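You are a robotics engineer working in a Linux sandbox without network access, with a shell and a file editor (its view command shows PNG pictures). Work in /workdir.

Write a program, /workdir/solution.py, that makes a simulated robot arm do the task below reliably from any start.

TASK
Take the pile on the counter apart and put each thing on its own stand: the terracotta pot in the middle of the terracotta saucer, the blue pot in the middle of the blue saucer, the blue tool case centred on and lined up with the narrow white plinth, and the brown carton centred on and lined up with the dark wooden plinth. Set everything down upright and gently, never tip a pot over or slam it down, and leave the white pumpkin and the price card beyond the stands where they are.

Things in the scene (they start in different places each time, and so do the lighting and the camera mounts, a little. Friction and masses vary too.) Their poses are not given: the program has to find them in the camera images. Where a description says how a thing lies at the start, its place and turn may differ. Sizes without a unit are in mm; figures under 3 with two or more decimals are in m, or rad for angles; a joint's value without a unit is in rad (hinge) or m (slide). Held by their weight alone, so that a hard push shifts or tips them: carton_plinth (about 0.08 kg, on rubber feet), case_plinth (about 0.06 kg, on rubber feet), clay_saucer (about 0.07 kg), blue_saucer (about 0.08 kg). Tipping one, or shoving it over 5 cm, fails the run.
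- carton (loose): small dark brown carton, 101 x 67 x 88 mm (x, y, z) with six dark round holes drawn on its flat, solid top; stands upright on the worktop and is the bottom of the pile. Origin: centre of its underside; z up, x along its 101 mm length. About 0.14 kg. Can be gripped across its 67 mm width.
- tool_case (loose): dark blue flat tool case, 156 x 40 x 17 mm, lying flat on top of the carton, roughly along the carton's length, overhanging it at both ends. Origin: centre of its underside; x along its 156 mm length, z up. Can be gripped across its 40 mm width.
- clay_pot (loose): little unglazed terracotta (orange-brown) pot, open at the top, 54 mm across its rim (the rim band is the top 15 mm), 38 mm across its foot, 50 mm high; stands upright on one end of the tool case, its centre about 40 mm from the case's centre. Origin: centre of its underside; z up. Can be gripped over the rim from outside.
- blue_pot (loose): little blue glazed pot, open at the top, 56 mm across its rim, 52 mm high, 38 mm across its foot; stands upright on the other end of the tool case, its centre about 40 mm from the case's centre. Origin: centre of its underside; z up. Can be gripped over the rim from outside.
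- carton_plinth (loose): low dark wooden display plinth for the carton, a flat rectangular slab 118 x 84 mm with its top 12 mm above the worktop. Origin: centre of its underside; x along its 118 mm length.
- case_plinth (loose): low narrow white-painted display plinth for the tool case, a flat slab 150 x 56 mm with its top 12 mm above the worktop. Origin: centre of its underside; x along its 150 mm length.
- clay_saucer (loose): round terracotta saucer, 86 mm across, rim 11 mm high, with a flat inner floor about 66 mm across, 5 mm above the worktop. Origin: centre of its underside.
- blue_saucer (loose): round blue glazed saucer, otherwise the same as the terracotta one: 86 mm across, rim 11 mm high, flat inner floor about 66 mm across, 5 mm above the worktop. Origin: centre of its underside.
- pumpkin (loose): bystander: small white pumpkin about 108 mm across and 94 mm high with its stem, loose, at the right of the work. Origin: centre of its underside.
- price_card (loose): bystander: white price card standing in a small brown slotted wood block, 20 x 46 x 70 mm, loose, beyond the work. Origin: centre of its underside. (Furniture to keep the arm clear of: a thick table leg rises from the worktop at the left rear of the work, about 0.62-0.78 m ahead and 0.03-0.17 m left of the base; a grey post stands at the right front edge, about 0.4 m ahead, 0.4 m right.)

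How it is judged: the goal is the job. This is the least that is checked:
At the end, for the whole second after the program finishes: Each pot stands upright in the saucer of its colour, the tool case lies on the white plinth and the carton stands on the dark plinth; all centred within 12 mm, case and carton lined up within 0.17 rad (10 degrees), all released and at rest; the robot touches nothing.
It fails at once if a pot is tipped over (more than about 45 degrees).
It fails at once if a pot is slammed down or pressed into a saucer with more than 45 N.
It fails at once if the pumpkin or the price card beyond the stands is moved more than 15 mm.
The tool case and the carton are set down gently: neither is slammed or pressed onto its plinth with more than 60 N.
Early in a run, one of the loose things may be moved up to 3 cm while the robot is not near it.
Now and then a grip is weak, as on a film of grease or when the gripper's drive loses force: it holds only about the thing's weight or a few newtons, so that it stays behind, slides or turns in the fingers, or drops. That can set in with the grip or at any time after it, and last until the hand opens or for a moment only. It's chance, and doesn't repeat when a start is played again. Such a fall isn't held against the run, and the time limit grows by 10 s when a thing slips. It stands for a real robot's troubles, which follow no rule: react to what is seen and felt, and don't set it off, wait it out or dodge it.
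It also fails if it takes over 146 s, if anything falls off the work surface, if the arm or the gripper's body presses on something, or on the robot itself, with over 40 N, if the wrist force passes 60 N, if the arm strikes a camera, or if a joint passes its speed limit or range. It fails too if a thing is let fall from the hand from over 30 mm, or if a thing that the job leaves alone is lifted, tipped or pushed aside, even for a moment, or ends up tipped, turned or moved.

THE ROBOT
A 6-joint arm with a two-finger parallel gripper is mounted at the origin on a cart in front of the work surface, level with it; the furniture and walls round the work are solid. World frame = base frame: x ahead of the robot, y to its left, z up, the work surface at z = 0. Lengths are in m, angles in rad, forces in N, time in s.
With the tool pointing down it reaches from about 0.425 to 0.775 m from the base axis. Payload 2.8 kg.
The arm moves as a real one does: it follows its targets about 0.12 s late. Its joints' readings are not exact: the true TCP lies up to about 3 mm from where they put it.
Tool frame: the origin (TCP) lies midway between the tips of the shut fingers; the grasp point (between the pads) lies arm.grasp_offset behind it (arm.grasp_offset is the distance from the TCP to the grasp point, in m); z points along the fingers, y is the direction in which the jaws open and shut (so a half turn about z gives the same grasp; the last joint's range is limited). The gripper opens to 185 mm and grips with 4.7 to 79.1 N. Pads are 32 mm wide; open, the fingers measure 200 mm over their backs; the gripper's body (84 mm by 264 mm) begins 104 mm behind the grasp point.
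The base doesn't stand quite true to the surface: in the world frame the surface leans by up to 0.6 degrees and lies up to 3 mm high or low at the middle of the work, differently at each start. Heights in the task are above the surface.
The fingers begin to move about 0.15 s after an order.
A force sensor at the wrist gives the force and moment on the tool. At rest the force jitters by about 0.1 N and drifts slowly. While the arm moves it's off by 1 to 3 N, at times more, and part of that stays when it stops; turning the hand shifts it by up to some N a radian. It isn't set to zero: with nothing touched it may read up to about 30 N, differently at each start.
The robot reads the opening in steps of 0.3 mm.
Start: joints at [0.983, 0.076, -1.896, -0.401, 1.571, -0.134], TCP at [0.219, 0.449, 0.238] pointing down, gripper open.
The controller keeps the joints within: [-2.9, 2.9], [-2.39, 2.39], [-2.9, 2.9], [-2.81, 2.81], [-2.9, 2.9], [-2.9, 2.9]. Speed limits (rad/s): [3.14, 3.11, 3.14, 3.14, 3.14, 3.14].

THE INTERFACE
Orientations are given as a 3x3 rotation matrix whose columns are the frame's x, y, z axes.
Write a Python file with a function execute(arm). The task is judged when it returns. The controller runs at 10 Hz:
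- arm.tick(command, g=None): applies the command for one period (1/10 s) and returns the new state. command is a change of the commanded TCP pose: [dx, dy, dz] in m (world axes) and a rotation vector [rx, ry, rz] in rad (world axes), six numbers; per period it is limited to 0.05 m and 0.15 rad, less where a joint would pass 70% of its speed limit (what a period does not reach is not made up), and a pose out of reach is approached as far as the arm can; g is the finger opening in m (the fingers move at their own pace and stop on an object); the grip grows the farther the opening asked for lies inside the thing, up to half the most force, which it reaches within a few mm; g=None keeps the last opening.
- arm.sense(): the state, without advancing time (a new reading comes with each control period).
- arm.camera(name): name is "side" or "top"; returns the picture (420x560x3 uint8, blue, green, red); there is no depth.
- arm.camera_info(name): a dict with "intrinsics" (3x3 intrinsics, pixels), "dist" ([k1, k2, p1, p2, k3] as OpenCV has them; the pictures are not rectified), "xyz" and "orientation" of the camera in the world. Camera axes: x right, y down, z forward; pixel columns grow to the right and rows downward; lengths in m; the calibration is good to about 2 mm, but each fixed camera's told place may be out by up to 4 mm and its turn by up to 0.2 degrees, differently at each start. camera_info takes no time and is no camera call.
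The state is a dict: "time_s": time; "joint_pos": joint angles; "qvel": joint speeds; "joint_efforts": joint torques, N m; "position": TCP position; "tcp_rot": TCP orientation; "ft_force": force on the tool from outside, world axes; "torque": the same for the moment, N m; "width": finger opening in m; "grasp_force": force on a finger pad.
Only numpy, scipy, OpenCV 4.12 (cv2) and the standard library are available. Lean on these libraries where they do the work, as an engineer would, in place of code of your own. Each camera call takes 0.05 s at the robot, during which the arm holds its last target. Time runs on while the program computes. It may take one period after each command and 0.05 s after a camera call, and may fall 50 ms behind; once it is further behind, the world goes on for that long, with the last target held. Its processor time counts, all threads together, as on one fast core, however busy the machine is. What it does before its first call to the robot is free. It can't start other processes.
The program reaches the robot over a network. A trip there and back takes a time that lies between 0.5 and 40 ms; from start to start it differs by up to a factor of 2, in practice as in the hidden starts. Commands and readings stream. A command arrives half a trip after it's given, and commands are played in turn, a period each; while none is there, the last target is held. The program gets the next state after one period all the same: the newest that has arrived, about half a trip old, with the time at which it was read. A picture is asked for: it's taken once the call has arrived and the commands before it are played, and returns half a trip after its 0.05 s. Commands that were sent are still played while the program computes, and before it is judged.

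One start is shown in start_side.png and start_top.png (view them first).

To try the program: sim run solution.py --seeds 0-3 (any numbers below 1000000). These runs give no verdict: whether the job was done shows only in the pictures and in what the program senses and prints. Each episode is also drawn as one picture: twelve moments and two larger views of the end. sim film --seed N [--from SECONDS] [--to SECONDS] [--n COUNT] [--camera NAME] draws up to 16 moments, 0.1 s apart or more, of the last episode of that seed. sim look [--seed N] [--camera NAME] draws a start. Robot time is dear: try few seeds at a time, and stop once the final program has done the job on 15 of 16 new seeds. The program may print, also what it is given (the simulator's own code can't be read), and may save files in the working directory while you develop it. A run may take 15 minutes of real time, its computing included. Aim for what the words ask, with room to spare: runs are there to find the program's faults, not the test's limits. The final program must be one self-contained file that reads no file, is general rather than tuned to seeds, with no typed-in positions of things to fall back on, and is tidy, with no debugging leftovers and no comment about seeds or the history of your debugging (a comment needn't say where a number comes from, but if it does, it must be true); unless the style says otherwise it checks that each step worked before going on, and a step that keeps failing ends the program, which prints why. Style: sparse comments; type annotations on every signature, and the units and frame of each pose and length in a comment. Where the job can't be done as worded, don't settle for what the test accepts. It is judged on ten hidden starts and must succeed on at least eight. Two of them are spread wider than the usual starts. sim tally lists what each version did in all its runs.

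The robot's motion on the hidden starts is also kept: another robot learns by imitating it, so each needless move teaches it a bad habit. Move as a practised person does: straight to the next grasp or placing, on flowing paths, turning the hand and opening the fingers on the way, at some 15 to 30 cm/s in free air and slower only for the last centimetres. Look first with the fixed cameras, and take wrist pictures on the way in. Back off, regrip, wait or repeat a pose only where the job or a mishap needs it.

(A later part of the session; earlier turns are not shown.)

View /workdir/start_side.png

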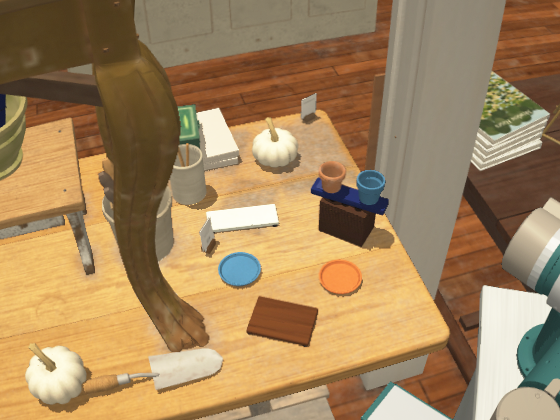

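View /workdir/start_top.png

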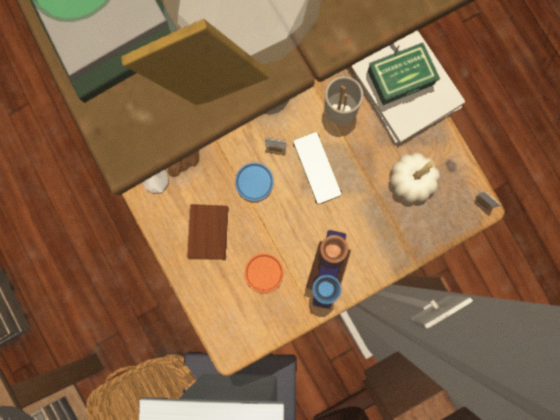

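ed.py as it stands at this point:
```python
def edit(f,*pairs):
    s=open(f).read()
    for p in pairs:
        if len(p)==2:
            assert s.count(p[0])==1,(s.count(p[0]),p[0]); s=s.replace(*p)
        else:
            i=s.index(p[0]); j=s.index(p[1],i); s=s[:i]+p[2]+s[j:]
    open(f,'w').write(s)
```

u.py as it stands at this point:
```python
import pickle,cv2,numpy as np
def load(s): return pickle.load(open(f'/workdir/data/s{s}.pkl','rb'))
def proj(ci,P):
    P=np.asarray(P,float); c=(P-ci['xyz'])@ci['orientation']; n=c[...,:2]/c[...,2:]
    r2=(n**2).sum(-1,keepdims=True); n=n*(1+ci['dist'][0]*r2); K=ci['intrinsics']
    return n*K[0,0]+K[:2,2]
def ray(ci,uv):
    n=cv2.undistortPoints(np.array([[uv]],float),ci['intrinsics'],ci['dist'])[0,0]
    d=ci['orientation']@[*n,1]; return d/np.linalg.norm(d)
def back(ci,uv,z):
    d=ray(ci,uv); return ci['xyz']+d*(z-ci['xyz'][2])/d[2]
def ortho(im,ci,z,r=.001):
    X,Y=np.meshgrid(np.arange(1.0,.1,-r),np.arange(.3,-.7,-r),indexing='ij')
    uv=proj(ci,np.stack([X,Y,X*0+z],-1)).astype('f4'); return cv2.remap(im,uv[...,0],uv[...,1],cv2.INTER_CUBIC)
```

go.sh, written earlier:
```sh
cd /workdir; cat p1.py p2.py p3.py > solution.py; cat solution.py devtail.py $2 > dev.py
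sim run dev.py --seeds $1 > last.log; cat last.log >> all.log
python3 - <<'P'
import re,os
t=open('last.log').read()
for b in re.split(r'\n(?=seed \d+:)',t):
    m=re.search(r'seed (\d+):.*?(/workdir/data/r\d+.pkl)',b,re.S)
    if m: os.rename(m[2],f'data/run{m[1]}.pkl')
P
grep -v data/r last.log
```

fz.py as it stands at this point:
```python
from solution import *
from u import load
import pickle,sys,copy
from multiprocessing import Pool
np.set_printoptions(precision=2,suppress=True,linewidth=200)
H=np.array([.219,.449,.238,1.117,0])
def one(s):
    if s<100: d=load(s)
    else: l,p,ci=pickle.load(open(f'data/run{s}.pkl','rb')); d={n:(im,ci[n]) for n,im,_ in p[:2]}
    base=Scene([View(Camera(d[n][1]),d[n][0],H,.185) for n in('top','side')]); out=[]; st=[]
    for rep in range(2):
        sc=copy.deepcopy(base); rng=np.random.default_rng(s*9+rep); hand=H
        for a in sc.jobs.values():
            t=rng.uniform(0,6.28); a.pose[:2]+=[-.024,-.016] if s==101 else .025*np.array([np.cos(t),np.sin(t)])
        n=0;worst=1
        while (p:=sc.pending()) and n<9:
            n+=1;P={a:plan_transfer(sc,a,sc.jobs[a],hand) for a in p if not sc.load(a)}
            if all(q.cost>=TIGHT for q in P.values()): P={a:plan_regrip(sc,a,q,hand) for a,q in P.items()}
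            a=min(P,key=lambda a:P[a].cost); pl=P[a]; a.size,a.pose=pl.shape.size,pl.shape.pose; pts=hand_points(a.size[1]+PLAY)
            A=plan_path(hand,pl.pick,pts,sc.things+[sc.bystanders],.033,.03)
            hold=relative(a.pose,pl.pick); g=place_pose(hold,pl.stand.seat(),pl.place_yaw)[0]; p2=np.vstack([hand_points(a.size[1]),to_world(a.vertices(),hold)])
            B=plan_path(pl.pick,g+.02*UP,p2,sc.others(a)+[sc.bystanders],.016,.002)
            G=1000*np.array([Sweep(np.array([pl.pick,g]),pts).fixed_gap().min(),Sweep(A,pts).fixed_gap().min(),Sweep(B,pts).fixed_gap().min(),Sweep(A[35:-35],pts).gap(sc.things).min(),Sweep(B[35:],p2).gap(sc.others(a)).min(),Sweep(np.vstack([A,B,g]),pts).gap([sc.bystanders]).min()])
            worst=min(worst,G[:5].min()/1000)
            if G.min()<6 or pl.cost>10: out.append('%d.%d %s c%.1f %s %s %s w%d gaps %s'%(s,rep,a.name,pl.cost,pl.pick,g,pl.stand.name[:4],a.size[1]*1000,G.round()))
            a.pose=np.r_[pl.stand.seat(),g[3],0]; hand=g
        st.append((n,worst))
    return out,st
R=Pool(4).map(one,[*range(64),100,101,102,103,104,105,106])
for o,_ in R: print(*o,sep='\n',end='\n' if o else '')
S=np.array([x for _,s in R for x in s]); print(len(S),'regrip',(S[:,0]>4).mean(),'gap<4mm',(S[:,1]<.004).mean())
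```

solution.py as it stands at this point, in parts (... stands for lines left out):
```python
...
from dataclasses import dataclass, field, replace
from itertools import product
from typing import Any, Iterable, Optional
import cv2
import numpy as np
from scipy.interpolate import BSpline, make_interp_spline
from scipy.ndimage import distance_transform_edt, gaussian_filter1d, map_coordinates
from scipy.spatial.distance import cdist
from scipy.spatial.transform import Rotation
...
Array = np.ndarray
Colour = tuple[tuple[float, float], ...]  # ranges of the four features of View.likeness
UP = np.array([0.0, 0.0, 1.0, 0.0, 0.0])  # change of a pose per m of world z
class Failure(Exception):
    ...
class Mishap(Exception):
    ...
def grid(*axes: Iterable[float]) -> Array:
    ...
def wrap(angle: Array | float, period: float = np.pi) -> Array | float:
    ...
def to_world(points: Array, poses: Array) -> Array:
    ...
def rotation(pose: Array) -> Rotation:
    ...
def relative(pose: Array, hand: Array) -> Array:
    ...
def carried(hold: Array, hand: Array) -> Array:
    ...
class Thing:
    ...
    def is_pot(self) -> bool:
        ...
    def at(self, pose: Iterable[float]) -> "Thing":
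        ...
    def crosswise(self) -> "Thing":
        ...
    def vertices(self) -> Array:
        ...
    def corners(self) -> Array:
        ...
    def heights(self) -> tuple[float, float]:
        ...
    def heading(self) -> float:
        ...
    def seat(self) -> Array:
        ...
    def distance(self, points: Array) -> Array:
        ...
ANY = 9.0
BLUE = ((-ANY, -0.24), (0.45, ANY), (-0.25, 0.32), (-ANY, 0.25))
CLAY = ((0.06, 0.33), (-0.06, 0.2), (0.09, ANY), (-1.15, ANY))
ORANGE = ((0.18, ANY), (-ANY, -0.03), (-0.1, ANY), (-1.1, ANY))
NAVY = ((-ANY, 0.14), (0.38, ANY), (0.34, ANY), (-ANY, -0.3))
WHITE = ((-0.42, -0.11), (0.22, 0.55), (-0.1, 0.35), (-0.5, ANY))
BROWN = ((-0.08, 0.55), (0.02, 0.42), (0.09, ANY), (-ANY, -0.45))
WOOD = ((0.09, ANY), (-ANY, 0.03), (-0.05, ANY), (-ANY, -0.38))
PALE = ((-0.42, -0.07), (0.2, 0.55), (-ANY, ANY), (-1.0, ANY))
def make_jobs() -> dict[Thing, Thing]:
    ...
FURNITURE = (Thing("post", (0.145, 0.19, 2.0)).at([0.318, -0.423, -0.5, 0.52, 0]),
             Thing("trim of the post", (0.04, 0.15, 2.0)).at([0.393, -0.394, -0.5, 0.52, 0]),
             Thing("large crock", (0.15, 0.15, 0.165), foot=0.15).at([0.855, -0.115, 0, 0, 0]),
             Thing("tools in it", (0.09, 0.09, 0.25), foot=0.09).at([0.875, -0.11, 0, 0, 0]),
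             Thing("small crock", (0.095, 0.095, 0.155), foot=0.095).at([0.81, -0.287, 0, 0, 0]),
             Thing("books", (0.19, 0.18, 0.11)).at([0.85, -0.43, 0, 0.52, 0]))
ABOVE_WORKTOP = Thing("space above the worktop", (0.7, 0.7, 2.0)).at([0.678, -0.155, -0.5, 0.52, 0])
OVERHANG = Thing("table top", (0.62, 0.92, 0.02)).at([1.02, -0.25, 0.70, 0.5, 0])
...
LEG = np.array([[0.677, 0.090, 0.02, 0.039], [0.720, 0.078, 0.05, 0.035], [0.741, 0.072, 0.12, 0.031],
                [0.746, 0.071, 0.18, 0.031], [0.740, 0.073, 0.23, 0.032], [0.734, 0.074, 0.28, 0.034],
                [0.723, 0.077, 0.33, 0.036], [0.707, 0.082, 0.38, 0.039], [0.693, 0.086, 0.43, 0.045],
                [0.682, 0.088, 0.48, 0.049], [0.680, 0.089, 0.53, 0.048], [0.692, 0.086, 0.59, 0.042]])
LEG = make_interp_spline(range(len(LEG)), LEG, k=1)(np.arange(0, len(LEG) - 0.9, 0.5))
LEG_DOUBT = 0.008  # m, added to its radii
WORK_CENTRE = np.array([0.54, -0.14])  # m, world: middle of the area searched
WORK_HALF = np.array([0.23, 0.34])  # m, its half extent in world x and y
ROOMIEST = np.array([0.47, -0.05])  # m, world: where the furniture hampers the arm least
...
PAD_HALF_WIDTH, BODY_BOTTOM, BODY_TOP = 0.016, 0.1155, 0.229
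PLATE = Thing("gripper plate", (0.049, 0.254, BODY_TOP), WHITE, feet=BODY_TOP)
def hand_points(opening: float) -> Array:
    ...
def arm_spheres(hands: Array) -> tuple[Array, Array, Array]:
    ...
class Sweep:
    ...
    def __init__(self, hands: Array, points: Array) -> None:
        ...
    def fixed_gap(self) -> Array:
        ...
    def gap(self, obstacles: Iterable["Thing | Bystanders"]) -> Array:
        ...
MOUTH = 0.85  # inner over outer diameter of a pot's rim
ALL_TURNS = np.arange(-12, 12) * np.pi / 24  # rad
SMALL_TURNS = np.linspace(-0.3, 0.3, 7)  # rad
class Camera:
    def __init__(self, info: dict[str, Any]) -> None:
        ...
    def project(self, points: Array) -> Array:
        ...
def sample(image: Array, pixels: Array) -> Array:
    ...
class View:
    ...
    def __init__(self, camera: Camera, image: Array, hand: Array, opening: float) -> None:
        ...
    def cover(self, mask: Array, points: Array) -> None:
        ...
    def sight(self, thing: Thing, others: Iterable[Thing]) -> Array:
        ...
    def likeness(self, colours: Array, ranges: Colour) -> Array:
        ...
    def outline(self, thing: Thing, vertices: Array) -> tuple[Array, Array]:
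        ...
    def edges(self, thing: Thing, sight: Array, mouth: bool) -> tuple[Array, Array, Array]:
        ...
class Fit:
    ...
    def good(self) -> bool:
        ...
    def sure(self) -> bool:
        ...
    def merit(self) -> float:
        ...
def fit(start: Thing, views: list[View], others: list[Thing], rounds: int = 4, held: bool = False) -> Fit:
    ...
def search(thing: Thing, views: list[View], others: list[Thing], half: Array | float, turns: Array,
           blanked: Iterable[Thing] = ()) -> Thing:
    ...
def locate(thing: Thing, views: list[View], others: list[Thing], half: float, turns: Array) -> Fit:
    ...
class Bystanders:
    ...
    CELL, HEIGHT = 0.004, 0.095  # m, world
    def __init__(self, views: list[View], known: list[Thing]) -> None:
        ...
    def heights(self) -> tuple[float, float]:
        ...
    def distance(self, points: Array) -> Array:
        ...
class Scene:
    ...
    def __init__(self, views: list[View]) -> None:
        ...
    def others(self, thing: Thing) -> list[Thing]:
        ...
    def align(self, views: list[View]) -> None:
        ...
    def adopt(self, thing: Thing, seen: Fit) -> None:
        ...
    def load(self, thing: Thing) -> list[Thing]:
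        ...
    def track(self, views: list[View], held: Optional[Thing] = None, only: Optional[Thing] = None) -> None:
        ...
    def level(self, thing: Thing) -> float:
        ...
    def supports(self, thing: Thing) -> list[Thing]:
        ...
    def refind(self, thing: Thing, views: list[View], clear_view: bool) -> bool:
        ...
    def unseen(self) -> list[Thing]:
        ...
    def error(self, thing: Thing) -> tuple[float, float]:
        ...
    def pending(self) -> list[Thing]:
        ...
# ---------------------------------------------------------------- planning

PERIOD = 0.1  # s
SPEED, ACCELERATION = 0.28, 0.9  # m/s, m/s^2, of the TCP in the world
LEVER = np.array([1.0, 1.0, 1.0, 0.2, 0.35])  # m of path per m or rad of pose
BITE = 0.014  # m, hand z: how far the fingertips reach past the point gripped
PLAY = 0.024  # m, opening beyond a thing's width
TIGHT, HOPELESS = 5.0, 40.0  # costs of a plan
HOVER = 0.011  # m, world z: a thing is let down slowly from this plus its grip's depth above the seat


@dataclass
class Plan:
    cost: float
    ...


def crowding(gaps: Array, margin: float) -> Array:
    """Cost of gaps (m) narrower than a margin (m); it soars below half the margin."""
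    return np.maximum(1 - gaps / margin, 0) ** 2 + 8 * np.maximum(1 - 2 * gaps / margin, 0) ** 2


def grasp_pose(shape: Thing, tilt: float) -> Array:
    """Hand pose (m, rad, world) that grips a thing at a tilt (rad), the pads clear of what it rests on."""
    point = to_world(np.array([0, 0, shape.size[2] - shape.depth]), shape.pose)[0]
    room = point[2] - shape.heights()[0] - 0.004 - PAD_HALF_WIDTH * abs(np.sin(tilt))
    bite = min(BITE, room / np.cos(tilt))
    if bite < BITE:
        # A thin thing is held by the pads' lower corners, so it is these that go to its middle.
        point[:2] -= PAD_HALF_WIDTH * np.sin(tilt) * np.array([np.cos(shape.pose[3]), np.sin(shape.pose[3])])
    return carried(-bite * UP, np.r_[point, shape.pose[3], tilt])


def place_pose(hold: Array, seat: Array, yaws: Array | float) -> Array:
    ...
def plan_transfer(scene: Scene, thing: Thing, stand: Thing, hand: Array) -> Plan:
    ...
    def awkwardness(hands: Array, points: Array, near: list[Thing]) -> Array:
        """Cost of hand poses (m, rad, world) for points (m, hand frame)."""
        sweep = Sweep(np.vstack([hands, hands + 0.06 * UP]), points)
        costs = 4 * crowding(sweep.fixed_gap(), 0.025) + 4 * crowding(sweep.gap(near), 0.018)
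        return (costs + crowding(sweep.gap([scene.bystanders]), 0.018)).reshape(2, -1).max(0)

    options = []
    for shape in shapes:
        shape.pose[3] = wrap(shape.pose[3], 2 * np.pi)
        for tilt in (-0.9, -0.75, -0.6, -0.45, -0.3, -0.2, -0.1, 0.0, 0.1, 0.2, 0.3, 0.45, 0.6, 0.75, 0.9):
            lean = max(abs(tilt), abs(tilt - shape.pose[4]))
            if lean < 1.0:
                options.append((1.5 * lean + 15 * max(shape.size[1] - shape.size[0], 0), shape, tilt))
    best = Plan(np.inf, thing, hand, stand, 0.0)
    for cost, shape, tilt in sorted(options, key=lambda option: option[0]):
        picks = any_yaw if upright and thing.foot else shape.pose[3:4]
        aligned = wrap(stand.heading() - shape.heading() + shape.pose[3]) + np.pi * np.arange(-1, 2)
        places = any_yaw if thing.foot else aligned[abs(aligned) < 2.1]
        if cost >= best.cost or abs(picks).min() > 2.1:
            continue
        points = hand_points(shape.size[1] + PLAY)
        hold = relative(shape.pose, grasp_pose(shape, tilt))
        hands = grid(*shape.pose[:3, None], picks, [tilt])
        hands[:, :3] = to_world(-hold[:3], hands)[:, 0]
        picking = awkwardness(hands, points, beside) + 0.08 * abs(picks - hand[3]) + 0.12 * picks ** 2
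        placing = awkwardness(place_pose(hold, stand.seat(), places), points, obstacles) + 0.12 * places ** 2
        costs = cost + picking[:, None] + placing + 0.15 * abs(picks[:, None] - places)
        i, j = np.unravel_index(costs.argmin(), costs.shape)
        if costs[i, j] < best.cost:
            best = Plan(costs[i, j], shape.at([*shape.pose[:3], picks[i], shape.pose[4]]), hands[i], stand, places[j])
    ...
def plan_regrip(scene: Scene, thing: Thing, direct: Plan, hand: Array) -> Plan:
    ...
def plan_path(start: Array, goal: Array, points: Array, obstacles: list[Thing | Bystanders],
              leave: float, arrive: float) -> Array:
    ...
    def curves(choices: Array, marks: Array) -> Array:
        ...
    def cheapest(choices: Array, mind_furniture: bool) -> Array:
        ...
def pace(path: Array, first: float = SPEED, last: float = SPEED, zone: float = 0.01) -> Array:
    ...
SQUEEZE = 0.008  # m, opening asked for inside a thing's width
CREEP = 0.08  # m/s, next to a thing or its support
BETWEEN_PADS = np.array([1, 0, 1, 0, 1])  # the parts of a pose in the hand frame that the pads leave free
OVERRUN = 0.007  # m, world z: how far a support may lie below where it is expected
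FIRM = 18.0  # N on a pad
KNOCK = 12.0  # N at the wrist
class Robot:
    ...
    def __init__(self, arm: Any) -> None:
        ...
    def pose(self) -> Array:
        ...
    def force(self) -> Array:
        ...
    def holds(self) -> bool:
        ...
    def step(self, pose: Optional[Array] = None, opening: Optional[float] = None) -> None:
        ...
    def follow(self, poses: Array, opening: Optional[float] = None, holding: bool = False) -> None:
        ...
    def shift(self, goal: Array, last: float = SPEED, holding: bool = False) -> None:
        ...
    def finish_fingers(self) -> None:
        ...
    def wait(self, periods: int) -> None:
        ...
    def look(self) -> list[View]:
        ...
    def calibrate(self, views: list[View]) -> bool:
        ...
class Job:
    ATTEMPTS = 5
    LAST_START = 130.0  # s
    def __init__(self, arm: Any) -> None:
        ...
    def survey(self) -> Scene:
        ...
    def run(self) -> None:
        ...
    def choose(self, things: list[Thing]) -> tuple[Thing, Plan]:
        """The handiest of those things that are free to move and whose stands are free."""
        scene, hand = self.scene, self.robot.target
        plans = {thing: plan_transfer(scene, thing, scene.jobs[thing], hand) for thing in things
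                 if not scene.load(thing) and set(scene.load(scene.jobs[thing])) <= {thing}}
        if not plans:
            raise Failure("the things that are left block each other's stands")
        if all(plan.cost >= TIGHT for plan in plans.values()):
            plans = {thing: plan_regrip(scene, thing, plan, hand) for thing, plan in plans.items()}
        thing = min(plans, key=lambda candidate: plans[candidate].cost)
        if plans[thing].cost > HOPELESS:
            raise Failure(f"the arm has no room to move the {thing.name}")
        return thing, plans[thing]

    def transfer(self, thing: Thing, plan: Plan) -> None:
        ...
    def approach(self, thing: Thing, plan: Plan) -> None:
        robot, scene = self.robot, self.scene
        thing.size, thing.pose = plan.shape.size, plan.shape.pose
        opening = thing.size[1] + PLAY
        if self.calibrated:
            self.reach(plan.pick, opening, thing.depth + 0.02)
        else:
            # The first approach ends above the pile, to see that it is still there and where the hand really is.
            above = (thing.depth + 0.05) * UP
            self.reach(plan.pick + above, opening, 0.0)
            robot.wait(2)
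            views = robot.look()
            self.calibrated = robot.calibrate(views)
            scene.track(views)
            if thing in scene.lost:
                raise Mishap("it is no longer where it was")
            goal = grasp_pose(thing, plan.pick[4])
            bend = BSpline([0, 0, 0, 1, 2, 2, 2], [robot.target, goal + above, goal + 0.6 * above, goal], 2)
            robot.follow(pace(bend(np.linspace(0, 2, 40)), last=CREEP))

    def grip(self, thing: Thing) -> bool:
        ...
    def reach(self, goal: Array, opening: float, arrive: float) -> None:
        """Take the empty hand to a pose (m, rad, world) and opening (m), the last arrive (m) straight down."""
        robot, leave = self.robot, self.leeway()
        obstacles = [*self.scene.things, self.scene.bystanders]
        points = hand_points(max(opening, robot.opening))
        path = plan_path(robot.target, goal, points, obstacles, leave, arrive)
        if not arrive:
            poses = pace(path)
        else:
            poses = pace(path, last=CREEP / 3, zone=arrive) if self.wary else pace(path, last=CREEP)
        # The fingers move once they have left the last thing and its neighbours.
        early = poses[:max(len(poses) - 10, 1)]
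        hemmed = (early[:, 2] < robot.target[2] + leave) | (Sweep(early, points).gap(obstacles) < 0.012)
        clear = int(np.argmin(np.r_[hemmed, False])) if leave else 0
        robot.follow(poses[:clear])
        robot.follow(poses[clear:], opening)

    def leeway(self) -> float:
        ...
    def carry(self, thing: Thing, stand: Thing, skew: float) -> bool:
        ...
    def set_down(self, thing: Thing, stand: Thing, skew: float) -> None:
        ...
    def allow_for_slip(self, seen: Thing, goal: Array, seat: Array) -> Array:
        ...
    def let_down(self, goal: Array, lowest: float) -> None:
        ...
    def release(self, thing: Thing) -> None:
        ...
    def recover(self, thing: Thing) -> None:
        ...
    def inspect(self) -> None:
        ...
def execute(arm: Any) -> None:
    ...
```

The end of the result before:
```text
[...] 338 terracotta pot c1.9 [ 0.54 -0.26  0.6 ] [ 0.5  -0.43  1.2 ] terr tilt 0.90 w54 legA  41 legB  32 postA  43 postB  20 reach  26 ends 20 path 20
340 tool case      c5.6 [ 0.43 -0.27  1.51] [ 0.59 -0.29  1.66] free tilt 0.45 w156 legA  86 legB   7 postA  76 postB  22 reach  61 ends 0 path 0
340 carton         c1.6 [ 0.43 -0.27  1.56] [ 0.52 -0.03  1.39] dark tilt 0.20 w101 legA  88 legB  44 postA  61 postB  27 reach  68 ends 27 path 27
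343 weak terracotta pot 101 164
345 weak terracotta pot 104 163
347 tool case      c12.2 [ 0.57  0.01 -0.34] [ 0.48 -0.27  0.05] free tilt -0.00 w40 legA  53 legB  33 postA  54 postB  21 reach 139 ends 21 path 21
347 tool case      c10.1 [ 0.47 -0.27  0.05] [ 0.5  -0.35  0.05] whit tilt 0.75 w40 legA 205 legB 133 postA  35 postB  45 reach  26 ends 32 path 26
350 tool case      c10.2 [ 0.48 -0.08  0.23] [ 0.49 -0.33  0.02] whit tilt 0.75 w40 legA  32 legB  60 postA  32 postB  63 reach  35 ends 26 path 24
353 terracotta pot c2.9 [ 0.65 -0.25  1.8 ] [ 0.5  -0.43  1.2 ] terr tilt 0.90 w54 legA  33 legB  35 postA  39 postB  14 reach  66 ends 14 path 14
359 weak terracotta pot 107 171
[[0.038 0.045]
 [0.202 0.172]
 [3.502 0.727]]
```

```bash
cd /workdir && python3 - <<'E'
from ed import edit
edit('p3.py',('''        hemmed = (early[:, 2] < robot.target[2] + leave) | (Sweep(early, points).gap(obstacles) < 0.012)
''','''        sweep = Sweep(early, points)
        hemmed = (early[:, 2] < robot.target[2] + leave) | (np.minimum(sweep.gap(obstacles), sweep.fixed_gap()) < 0.012)
'''))
E
cat p1.py p2.py p3.py > solution.py; awk 'length>120' solution.py; cat > v4.py <<'E'
from solution import *
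from u import load
H=np.array([.219,.449,.238,1.117,0]); out=[]
for s in (329,343,344,359):
    d=load(s); V=[View(Camera(d[n][1]),d[n][0],H,.185) for n in('top','side')]; sc=Scene(V); row=[]; print(s,V[1].camera.blind_to)
    for v in V:
        u,w=v.camera.project(sc.things[5].corners()).mean(0).astype(int)
        lk=np.uint8(255*np.stack([v.likeness(v.image,c) for c in (NAVY,BROWN,CLAY)],-1))
        for m in (v.image,lk):
            z=cv2.resize(m[w-55:w+55,u-55:u+55],None,fx=3,fy=3,interpolation=0)
            if m is not lk:
              for t in sc.things[4:]: cv2.polylines(z,[cv2.convexHull(np.int32((v.camera.project(t.corners())-[u-55,w-55]+.5)*3))],True,(0,255,0))
            row.append(z)
    out.append(np.hstack(row))
cv2.imwrite('o.png',np.vstack(out))
E
python3 v4.py
```

View /workdir/o.png

```text
329 set()
343 set()
344 {'terracotta pot'}
359 set()
```

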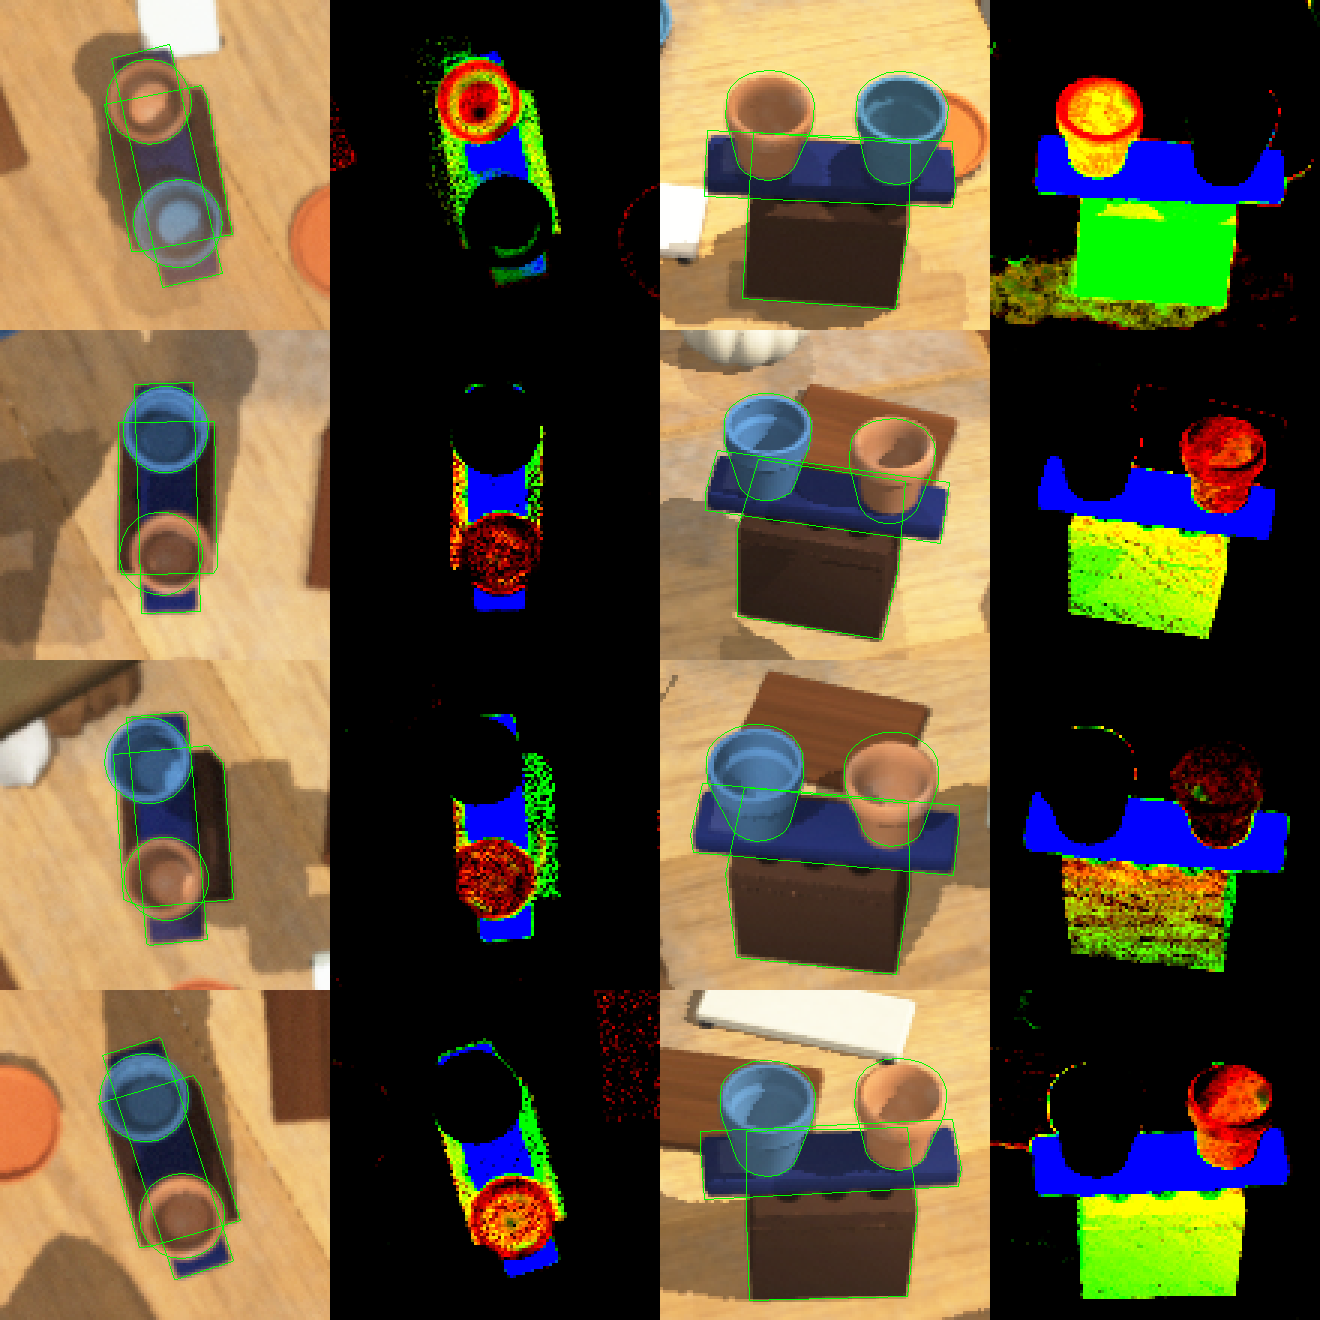

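```bash
cd /workdir && bash go.sh 343,330,350
```

```text
seed 343: ran (32.22 s, 1.71 s of it while the program computed)
  peaks (forces smoothed over 0.04 s; joint_speed as a share of its limit): {'wrist_N': 16.05, 'joint_speed': 0.43}
  printed:
    0.0 pick terracotta pot cost 0.3 [ 0.487 -0.184  0.132  0.6    0.1  ] w 0.054 terracotta saucer
    3.9 calib True [-1.6  0.1  0.9]
    3.9 track [('blue saucer', [-8.0, 13.0, 0.0], 123)] 
    8.6   down [ 0.367 -0.205  0.033  0.6    0.098] G 40 dz 1.1 Fmax 6.7
    8.9 pick blue pot cost 0.4 [ 0.573 -0.184  0.134  0.4   -0.2  ] w 0.056 blue saucer
    15.2   down [ 0.688 -0.037  0.036  0.4   -0.203] G 40 dz 0.8 Fmax 4.5
    15.5 pick tool case cost 0.0 [ 0.529 -0.187  0.092  0.041  0.   ] w 0.04 white plinth
    22.0   down [ 0.486  0.037  0.017  0.107 -0.003] G 40 dz 0.2 Fmax 7.7
    22.3 pick carton cost 1.3 [ 0.524 -0.187  0.056  0.02   0.6  ] w 0.067 dark plinth
    29.1   down [ 0.522 -0.337  0.07  -0.099  0.597] G 39 dz -1.0 Fmax 8.5
    29.4 track [('carton', [1.0, -3.0, -6.0], 67), ('terracotta pot', [-0.0, -6.0, 0.0], 68)] 
    terracotta pot: on its stand, 5.5 mm and 0.00 rad off
    blue pot: on its stand, 1.6 mm and 0.00 rad off
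    tool case: on its stand, 2.4 mm and 0.00 rad off
    carton: on its stand, 3.9 mm and 0.00 rad off
seed 330: ran (19.65 s, 2.48 s of it while the program computed)
  peaks (forces smoothed over 0.04 s; joint_speed as a share of its limit): {'wrist_N': 7.9, 'joint_speed': 0.32}
  printed:
    0.0 pick terracotta pot cost 0.1 [ 0.699 -0.17   0.132  0.2    0.   ] w 0.054 terracotta saucer
    4.4 calib True [1.1 0.3 3.6]
    4.4 track [('white plinth', [-8.0, -14.0, 4.0], 176)] 
    9.6   down [ 0.516  0.081  0.033  0.2   -0.003] G 40 dz 1.9 Fmax 3.1
    9.9 pick blue pot cost 0.0 [ 0.621 -0.157  0.134  0.2    0.   ] w 0.056 blue saucer
    16.2   down [ 0.494 -0.227  0.036  0.2   -0.003] G 40 dz 1.2 Fmax 5.3
    Stopped: the arm has no room to move the tool case
seed 350: ran (34.24 s, 2.73 s of it while the program computed)
  peaks (forces smoothed over 0.04 s; joint_speed as a share of its limit): {'wrist_N': 8.4, 'joint_speed': 0.43}
  printed:
    0.0 pick blue pot cost 0.1 [ 0.522 -0.068  0.134  0.2    0.   ] w 0.056 blue saucer
    3.7 calib True [ 2.5 -1.  -1. ]
    3.7 track [('blue saucer', [-8.0, 18.0, 0.0], 91)] 
    8.5   down [ 0.626 -0.027  0.035  0.2   -0.003] G 40 dz 0.9 Fmax 6.4
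    8.8 pick terracotta pot cost 0.0 [ 0.442 -0.086  0.132  0.2    0.   ] w 0.054 terracotta saucer
    14.7   down [ 0.49  -0.22   0.033  0.2   -0.004] G 40 dz 0.4 Fmax 5.9
    15.0 pick tool case cost 10.2 [ 0.476 -0.077  0.103  0.235  0.75 ] w 0.04 white plinth
    23.4   down [ 0.487 -0.33   0.028  0.019  0.748] G 40 dz -1.6 Fmax 6.6
    23.8 pick carton cost 0.3 [ 0.481 -0.074  0.054  0.251  0.1  ] w 0.067 dark plinth
    31.2   down [ 0.645 -0.291  0.068 -0.196  0.096] G 40 dz -1.4 Fmax 5.8
    terracotta pot: on its stand, 3.4 mm and 0.00 rad off
    blue pot: on its stand, 1.8 mm and 0.00 rad off
    tool case: on its stand, 1.0 mm and 0.01 rad off
    carton: on its stand, 2.4 mm and 0.00 rad off
seed 330 drawn, picture: /workdir/pics/film_176_330.png
seed 343 drawn, picture: /workdir/pics/film_176_343.png
seed 350 drawn, picture: /workdir/pics/film_176_350.png
3 run
```

View /workdir/pics/film_176_330.png

```bash
cd /workdir && cat > rg2.py <<'E'
from solution import *
import pickle
np.set_printoptions(precision=3,suppress=True,linewidth=200)
H=np.array([.219,.449,.238,1.117,0])
exec(open('tp.py').read().split('TT=[]')[1].split('for s in')[0])
l,p,ci=pickle.load(open('data/run330.pkl','rb')); d={n:(im,ci[n]) for n,im,_ in p[:2]}
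sc=Scene([View(Camera(d[n][1]),d[n][0],H,.185) for n in('top','side')])
T=list(sc.jobs)
for a in T[:2]: a.pose=np.r_[sc.jobs[a].seat(),0,0]
th=T[2]; st=sc.jobs[th]; st.pose[:2]+=[-.008,-.014]
for t in sc.things: print(t.name,t.pose)
for sh in (th,th.crosswise()):
  for tilt in (-.9,-.75,-.6,-.45,-.3,0,.3,.45,.6,.75,.9):
    hold=relative(sh.pose,grasp_pose(sh,tilt)); al=wrap(st.heading()-sh.heading()+sh.pose[3])+np.pi*np.arange(-1,2)
    for y in al[abs(al)<2.1]:
        h=place_pose(hold,st.seat(),y); pts=hand_points(sh.size[1]+PLAY); S=Sweep(h,pts)
        print(sh.size[1],tilt,round(y,2),parts(h,pts),'things %d by %d'%(1000*S.gap([o for o in sc.others(th) if o is not st])[0],1000*S.gap([sc.bystanders])[0]))
E
python3 rg2.py
```

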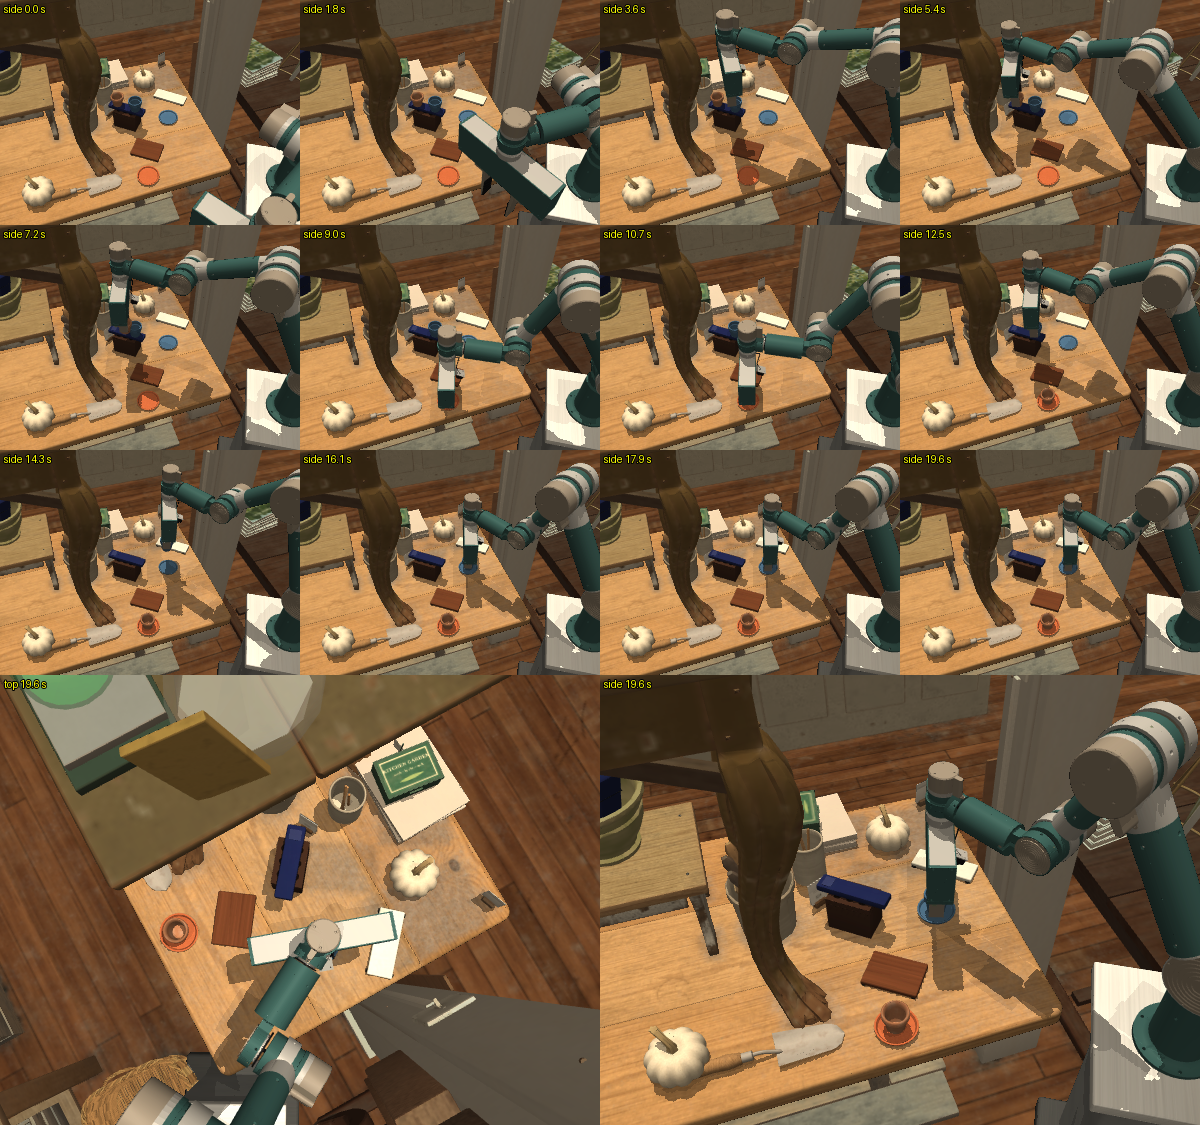

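```text
terracotta saucer [0.516 0.08  0.    0.    0.   ]
blue saucer [ 0.494 -0.227  0.     0.     0.   ]
white plinth [ 0.5   -0.372  0.    -0.196  0.   ]
dark plinth [ 0.546 -0.039  0.    -0.107  0.   ]
carton [ 0.661 -0.163  0.    -0.153  0.   ]
tool case [ 0.661 -0.163  0.088 -0.175  0.   ]
blue pot [ 0.494 -0.227  0.005  0.     0.   ]
terracotta pot [0.516 0.08  0.005 0.    0.   ]
0.04 -0.9 -0.2 legA 410 legB 361 postA -56 postB -70 reach 148 things 50 by -30
0.04 -0.75 -0.2 legA 379 legB 357 postA -56 postB -62 reach 130 things 48 by -30
0.04 -0.6 -0.2 legA 356 legB 353 postA -59 postB -70 reach 125 things 62 by 0
0.04 -0.45 -0.2 legA 343 legB 349 postA -54 postB -50 reach 135 things 61 by 0
0.04 -0.3 -0.2 legA 338 legB 345 postA -24 postB -29 reach 155 things 61 by 13
0.04 0 -0.2 legA 329 legB 334 postA -28 postB   9 reach 218 things 60 by 64
0.04 0.3 -0.2 legA 313 legB 322 postA -53 postB  33 reach 143 things 61 by 48
0.04 0.45 -0.2 legA 299 legB 320 postA -42 postB  42 reach  96 things 62 by 36
0.04 0.6 -0.2 legA 283 legB 319 postA -21 postB  42 reach  47 things 63 by 25
0.04 0.75 -0.2 legA 280 legB 319 postA   8 postB  44 reach  -2 things 65 by 14
0.04 0.9 -0.2 legA 283 legB 318 postA   8 postB  41 reach -52 things 66 by 8
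0.156 -0.9 -1.77 legA 205 legB 253 postA  79 postB   1 reach 161 things -9 by 0
0.156 -0.9 1.38 legA 383 legB 436 postA -91 postB -54 reach  25 things 115 by 0
0.156 -0.75 -1.77 legA 232 legB 274 postA  60 postB  -1 reach 163 things 3 by 0
0.156 -0.75 1.38 legA 372 legB 432 postA -112 postB -54 reach  35 things 100 by 0
0.156 -0.6 -1.77 legA 263 legB 298 postA  41 postB  -3 reach 166 things 21 by 0
0.156 -0.6 1.38 legA 364 legB 429 postA -118 postB -49 reach  44 things 97 by 0
0.156 -0.45 -1.77 legA 288 legB 325 postA  24 postB  -8 reach 169 things 95 by 0
0.156 -0.45 1.38 legA 357 legB 428 postA -93 postB -55 reach  53 things 95 by 0
0.156 -0.3 -1.77 legA 304 legB 353 postA   8 postB -19 reach 173 things 102 by 0
0.156 -0.3 1.38 legA 349 legB 429 postA -70 postB -53 reach  60 things 94 by 0
0.156 0 -1.77 legA 329 legB 393 postA -28 postB -16 reach 183 things 97 by 0
0.156 0 1.38 legA 329 legB 413 postA -28 postB -16 reach  72 things 97 by 0
0.156 0.3 -1.77 legA 349 legB 429 postA -70 postB -53 reach 183 things 94 by 0
0.156 0.3 1.38 legA 304 legB 353 postA   8 postB -19 reach  82 things 102 by 0
0.156 0.45 -1.77 legA 357 legB 428 postA -93 postB -55 reach 155 things 95 by 0
0.156 0.45 1.38 legA 288 legB 325 postA  24 postB  -8 reach  86 things 95 by 0
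0.156 0.6 -1.77 legA 364 legB 429 postA -118 postB -49 reach 123 things 97 by 0
0.156 0.6 1.38 legA 263 legB 298 postA  41 postB  -3 reach  89 things 87 by 0
0.156 0.75 -1.77 legA 372 legB 432 postA -112 postB -54 reach  88 things 100 by 0
0.156 0.75 1.38 legA 232 legB 274 postA  60 postB  -1 reach  92 things 31 by 0
0.156 0.9 -1.77 legA 383 legB 436 postA -91 postB -54 reach  48 things 115 by 0
0.156 0.9 1.38 legA 205 legB 253 postA  79 postB   1 reach  94 things 14 by 0
```

```bash
cd /workdir && cp p3.py p3.bak && python3 - <<'E'
from ed import edit
edit('p3.py',('''def grasp_pose(shape: Thing, tilt: float) -> Array:
    """Hand pose (m, rad, world) that grips a thing at a tilt (rad), the pads clear of what it rests on."""
    point = to_world(np.array([0, 0, shape''','''def grasp_pose(shape: Thing, tilt: float, along: float) -> Array:
    """Hand pose (m, rad, world) that grips a thing at a tilt (rad) and at along (m, own x), clear of its support."""
    point = to_world(np.array([along, 0, shape'''),
('''        for tilt in (-0.9, -0.75, -0.6, -0.45, -0.3, -0.2, -0.1, 0.0, 0.1, 0.2, 0.3, 0.45, 0.6, 0.75, 0.9):
            lean = max(abs(tilt), abs(tilt - shape.pose[4]))
            if lean < 1.0:
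                options.append((1.5 * lean + 15 * max(shape.size[1] - shape.size[0], 0), shape, tilt))
    best = Plan(np.inf, thing, hand, stand, 0.0)
    for cost, shape, tilt in sorted(''','''        length, width, _ = shape.size
        for tilt, share in product(TILTS, (0.0, -0.25, 0.25) if length > width else (0.0,)):
            lean = max(abs(tilt), abs(tilt - shape.pose[4]))
            if lean < 1.0:
                options.append((1.5 * lean + 4 * abs(share) + 15 * max(width - length, 0), shape, tilt, share * length))
    best = Plan(HOPELESS, thing, hand, stand, 0.0)
    for cost, shape, tilt, along in sorted('''),
('grasp_pose(shape, tilt))','grasp_pose(shape, tilt, along))'),
('''        picking = awkwardness(hands, points, beside) + 0.08 * abs(picks - hand[3]) + 0.12 * picks ** 2
        placing = awkwardness(place_pose(hold, stand.seat(), places), points, obstacles) + 0.12 * places ** 2
''','''        placing = awkwardness(place_pose(hold, stand.seat(), places), points, obstacles) + 0.12 * places ** 2
        if cost + placing.min() >= best.cost:
            continue
        picking = awkwardness(hands, points, beside) + 0.08 * abs(picks - hand[3]) + 0.12 * picks ** 2
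'''),
('''TIGHT, HOPELESS =''','''TILTS = (-0.9, -0.75, -0.6, -0.45, -0.3, -0.2, -0.1, 0.0, 0.1, 0.2, 0.3, 0.45, 0.6, 0.75, 0.9)  # rad
TIGHT, HOPELESS ='''),
('plans[thing].cost > HOPELESS','plans[thing].cost >= HOPELESS'),
('plan.shape.size, plan.shape.pose\n','plan.shape.size, plan.shape.pose.copy()\n'),
('goal = grasp_pose(thing, plan.pick[4])','goal = plan.pick + thing.pose - plan.shape.pose'))
E
cat p1.py p2.py p3.py > solution.py
sed -i 's/if s<100: d=load/if s<100 or s>=300: d=load/; s/\[\*range(64),100/[*range(64),*range(300,360),100/; s/if s==101 else/if s==101 else [-.008,-.014] if s==330 else/; s/if G.min()<6 or/if G[:5].min()<6 or/' fz.py
time OMP_NUM_THREADS=1 python3 fz.py
```

```text
26.0 blue pot c0.1 [ 0.55 -0.22  0.13  0.4   0.  ] [ 0.61 -0.18  0.03  0.4  -0.  ] blue w56 gaps [38. 38. 38. 24. -1. 93.]
49.0 blue pot c10.9 [ 0.59 -0.02  0.14 -1.2   0.9 ] [ 0.48 -0.43  0.04  0.4   0.9 ] blue w56 gaps [26. 32. 23. 23. 14.  0.]
302.0 blue pot c10.3 [ 0.51  0.08  0.13 -0.2   0.  ] [ 0.74 -0.04  0.03 -1.   -0.  ] blue w56 gaps [13. 22.  9. 28. 14.  0.]
321.0 blue pot c10.2 [ 0.6  -0.16  0.14  0.2  -0.6 ] [ 0.74 -0.05  0.04  0.2  -0.6 ] blue w56 gaps [19. 79. 19. 25. 14.  0.]
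322.0 carton c0.4 [ 0.56 -0.26  0.05 -0.07 -0.1 ] [ 0.44 -0.09  0.07  0.1  -0.1 ] dark w67 gaps [20. 20. 20. 26.  3. 80.]
330.0 tool case c40.0 [ 0.49 -0.24  0.03  0.2  -0.  ] [ 0.31 -0.41 -0.04  0.   -0.  ] whit w40 gaps [-108.   60. -108.   24.   21.    0.]
330.0 carton c0.0 [ 0.66 -0.16  0.05 -0.15  0.  ] [ 0.54 -0.05  0.07 -0.11 -0.  ] dark w67 gaps [  71. -108.   46.  302.   20.    0.]
330.0 tool case c40.0 [ 0.54 -0.05  0.07 -0.11 -0.  ] [ 0.5  -0.05  0.07  0.   -0.  ] whit w40 gaps [ 94.  66.  25.  26.  -6. 122.]
330.0 tool case c40.0 [ 0.5  -0.05  0.07  0.   -0.  ] [ 0.5  -0.05  0.07  0.   -0.  ] whit w40 gaps [111. 110.  43.  26.  -6. 150.]
330.0 tool case c40.0 [ 0.5  -0.05  0.07  0.   -0.  ] [ 0.5  -0.05  0.07  0.   -0.  ] whit w40 gaps [111. 110.  43.  26.  -6. 150.]
330.0 tool case c40.0 [ 0.5  -0.05  0.07  0.   -0.  ] [ 0.5  -0.05  0.07  0.   -0.  ] whit w40 gaps [111. 110.  43.  26.  -6. 150.]
330.0 tool case c40.0 [ 0.5  -0.05  0.07  0.   -0.  ] [ 0.5  -0.05  0.07  0.   -0.  ] whit w40 gaps [111. 110.  43.  26.  -6. 150.]
330.1 tool case c40.0 [ 0.49 -0.24  0.03  0.2  -0.  ] [ 0.31 -0.41 -0.04  0.   -0.  ] whit w40 gaps [-108.   60. -108.   24.   21.    0.]
330.1 carton c0.0 [ 0.66 -0.16  0.05 -0.15  0.  ] [ 0.54 -0.05  0.07 -0.11 -0.  ] dark w67 gaps [  71. -108.   46.  302.   20.    0.]
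330.1 tool case c40.0 [ 0.54 -0.05  0.07 -0.11 -0.  ] [ 0.5  -0.05  0.07  0.   -0.  ] whit w40 gaps [ 94.  66.  25.  26.  -6. 122.]
330.1 tool case c40.0 [ 0.5  -0.05  0.07  0.   -0.  ] [ 0.5  -0.05  0.07  0.   -0.  ] whit w40 gaps [111. 110.  43.  26.  -6. 150.]
330.1 tool case c40.0 [ 0.5  -0.05  0.07  0.   -0.  ] [ 0.5  -0.05  0.07  0.   -0.  ] whit w40 gaps [111. 110.  43.  26.  -6. 150.]
330.1 tool case c40.0 [ 0.5  -0.05  0.07  0.   -0.  ] [ 0.5  -0.05  0.07  0.   -0.  ] whit w40 gaps [111. 110.  43.  26.  -6. 150.]
330.1 tool case c40.0 [ 0.5  -0.05  0.07  0.   -0.  ] [ 0.5  -0.05  0.07  0.   -0.  ] whit w40 gaps [111. 110.  43.  26.  -6. 150.]
338.1 terracotta pot c10.7 [ 0.54 -0.26  0.14  0.6   0.9 ] [ 0.48 -0.41  0.04  0.8   0.9 ] terr w54 gaps [19. 25. 19. 30. 14.  0.]
345.0 terracotta pot c0.1 [ 0.58 -0.2   0.13  0.2   0.  ] [ 0.65 -0.19  0.03  0.2  -0.  ] terr w54 gaps [57. 58. 58. 24. -4. 68.]
347.1 tool case c15.6 [ 0.57  0.01  0.09 -0.34  0.  ] [ 0.51 -0.27  0.   -0.34 -0.  ] free w40 gaps [19. 19. 19. 32. 22. 25.]
347.1 tool case c13.0 [ 0.47 -0.25  0.01 -0.34  0.75] [ 0.47 -0.37  0.03  0.05  0.75] whit w40 gaps [ 6. 16.  6. 29. 20. 20.]
352.0 carton c0.1 [ 0.63 -0.16  0.05  0.41  0.  ] [ 0.45 -0.07  0.07  0.2  -0.  ] dark w67 gaps [49.  4. 49. 30. 20. 11.]
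353.0 terracotta pot c12.7 [ 0.65 -0.25  0.14  1.8   0.9 ] [ 0.47 -0.43  0.04  0.4   0.9 ] terr w54 gaps [15. 27. 15. 30.  6.  0.]
354.1 carton c1.1 [ 0.51 -0.08  0.05 -1.25  0.  ] [ 0.61 -0.24  0.07 -1.37 -0.  ] dark w101 gaps [34. 11. 34. 20.  3. 16.]
359.0 carton c0.1 [ 0.48 -0.08  0.05  0.26  0.  ] [ 0.57 -0.21  0.07  0.06 -0.  ] dark w67 gaps [48. 28. 48. 24.  3. 23.]
103.1 tool case c3.0 [ 0.55 -0.11  0.09  0.32 -0.1 ] [ 0.44 -0.19  0.02  0.24 -0.1 ] whit w40 gaps [26. 85. 26. 23.  2. 77.]
262 regrip 0.06870229007633588 gap<4mm 0.030534351145038167

real	2m14.344s
user	6m22.108s
sys	0m7.453s
```

```bash
cd /workdir && sed -n '1,/^for t in sc/p' rg2.py > rg3.py && cat >> rg3.py <<'E'
for tilt in (-.3,-.2,-.1,0,.6,.68,.75,.82,.9):
    r=[]
    for al in (-.055,-.039,-.02,0,.02,.039,.055):
        hold=relative(th.pose,grasp_pose(th,tilt,al)); h=place_pose(hold,st.seat(),st.heading()); pts=hand_points(.064); H2=np.vstack([h,h+.06*UP])
        r.append(' '.join('%3s'%x for x in parts(H2,pts).split()[5::2]))
    print('%5.2f'%tilt,' | '.join(r))
h=place_pose(relative(th.pose,grasp_pose(th,.75,0)),st.seat(),st.heading())
for dz in (0,.02,.04,.06):
    c,r,s=arm_spheres(h+dz*UP); print((1000*np.array([p.distance(c)[0]-r for p in FURNITURE[:2]])).round(),s)
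E
python3 rg3.py | tail -18
```

```text
terracotta pot [0.516 0.08  0.005 0.    0.   ]
-0.30 -52 -70 106 | -50 -58 120 | -36 -44 137 | -24 -29 155 | -15 -14 173 |  -6  -3 190 | -16   6 204
-0.20 -39 -55 125 | -33 -43 139 | -20 -29 155 | -13 -14 173 |  -5  -3 191 | -21   9 208 | -34  19 219
-0.10 -26 -39 146 | -15 -27 160 | -11 -14 177 |  -8  -2 195 | -24  10 213 | -39  22 209 | -52  36 195
 0.00 -14 -24 169 |  -7 -16 183 | -12  -3 200 | -28   9 218 | -44  23 200 | -53  40 183 | -60  56 169
 0.60 -49   1  84 | -39  13  70 | -34  27  52 | -21  42  34 |  -7  57  15 |   5  61  -1 |  11  49 -16
 0.68 -37   2  58 | -31  14  44 | -18  28  26 |  -5  43   8 |   8  58 -10 |   9  43 -28 |  11  32 -43
 0.75 -28   3  36 | -17  15  21 |  -4  29   3 |   8  44 -14 |   7  45 -33 |  10  28 -51 |  14  16 -66
 0.82 -14   4  13 |  -3  16  -1 |   4  30 -18 |   6  45 -37 |   9  32 -56 |  13  14 -74 |  18   1 -89
 0.90   1   6 -12 |   1  18 -27 |   4  32 -45 |   8  41 -63 |  13  21 -82 |  19   2 -100 |  24 -12 -116
[[201. 225. 253. 200. 184. 171. 159. 118.  82.  45.  36.  67.  60.  37.  14.  26.  39.  78. 127.]
 [177. 202. 231. 175. 158. 144. 132.  91.  55.  18.   9.  42.  33.  10.   8.  51.  71. 100. 141.]] [-0.002]
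[[201. 225. 253. 200. 184. 171. 159. 118.  82.  45.  36.  67.  60.  37.  15.  24.  36.  75. 125.]
 [177. 202. 231. 175. 158. 144. 132.  91.  55.  18.   9.  42.  33.  10.   7.  48.  67.  96. 138.]] [-0.006]
[[201. 225. 253. 200. 184. 171. 159. 118.  82.  45.  36.  67.  60.  37.  15.  25.  38.  76. 126.]
 [177. 202. 231. 175. 158. 144. 132.  91.  55.  18.   9.  42.  33.  10.   8.  49.  69.  98. 140.]] [-0.01]
[[201. 225. 253. 200. 184. 171. 159. 118.  82.  45.  36.  67.  60.  37.  14.  27.  40.  78. 128.]
 [177. 202. 231. 175. 158. 144. 132.  91.  55.  18.   9.  42.  33.  10.   9.  51.  72. 100. 141.]] [-0.015]
```

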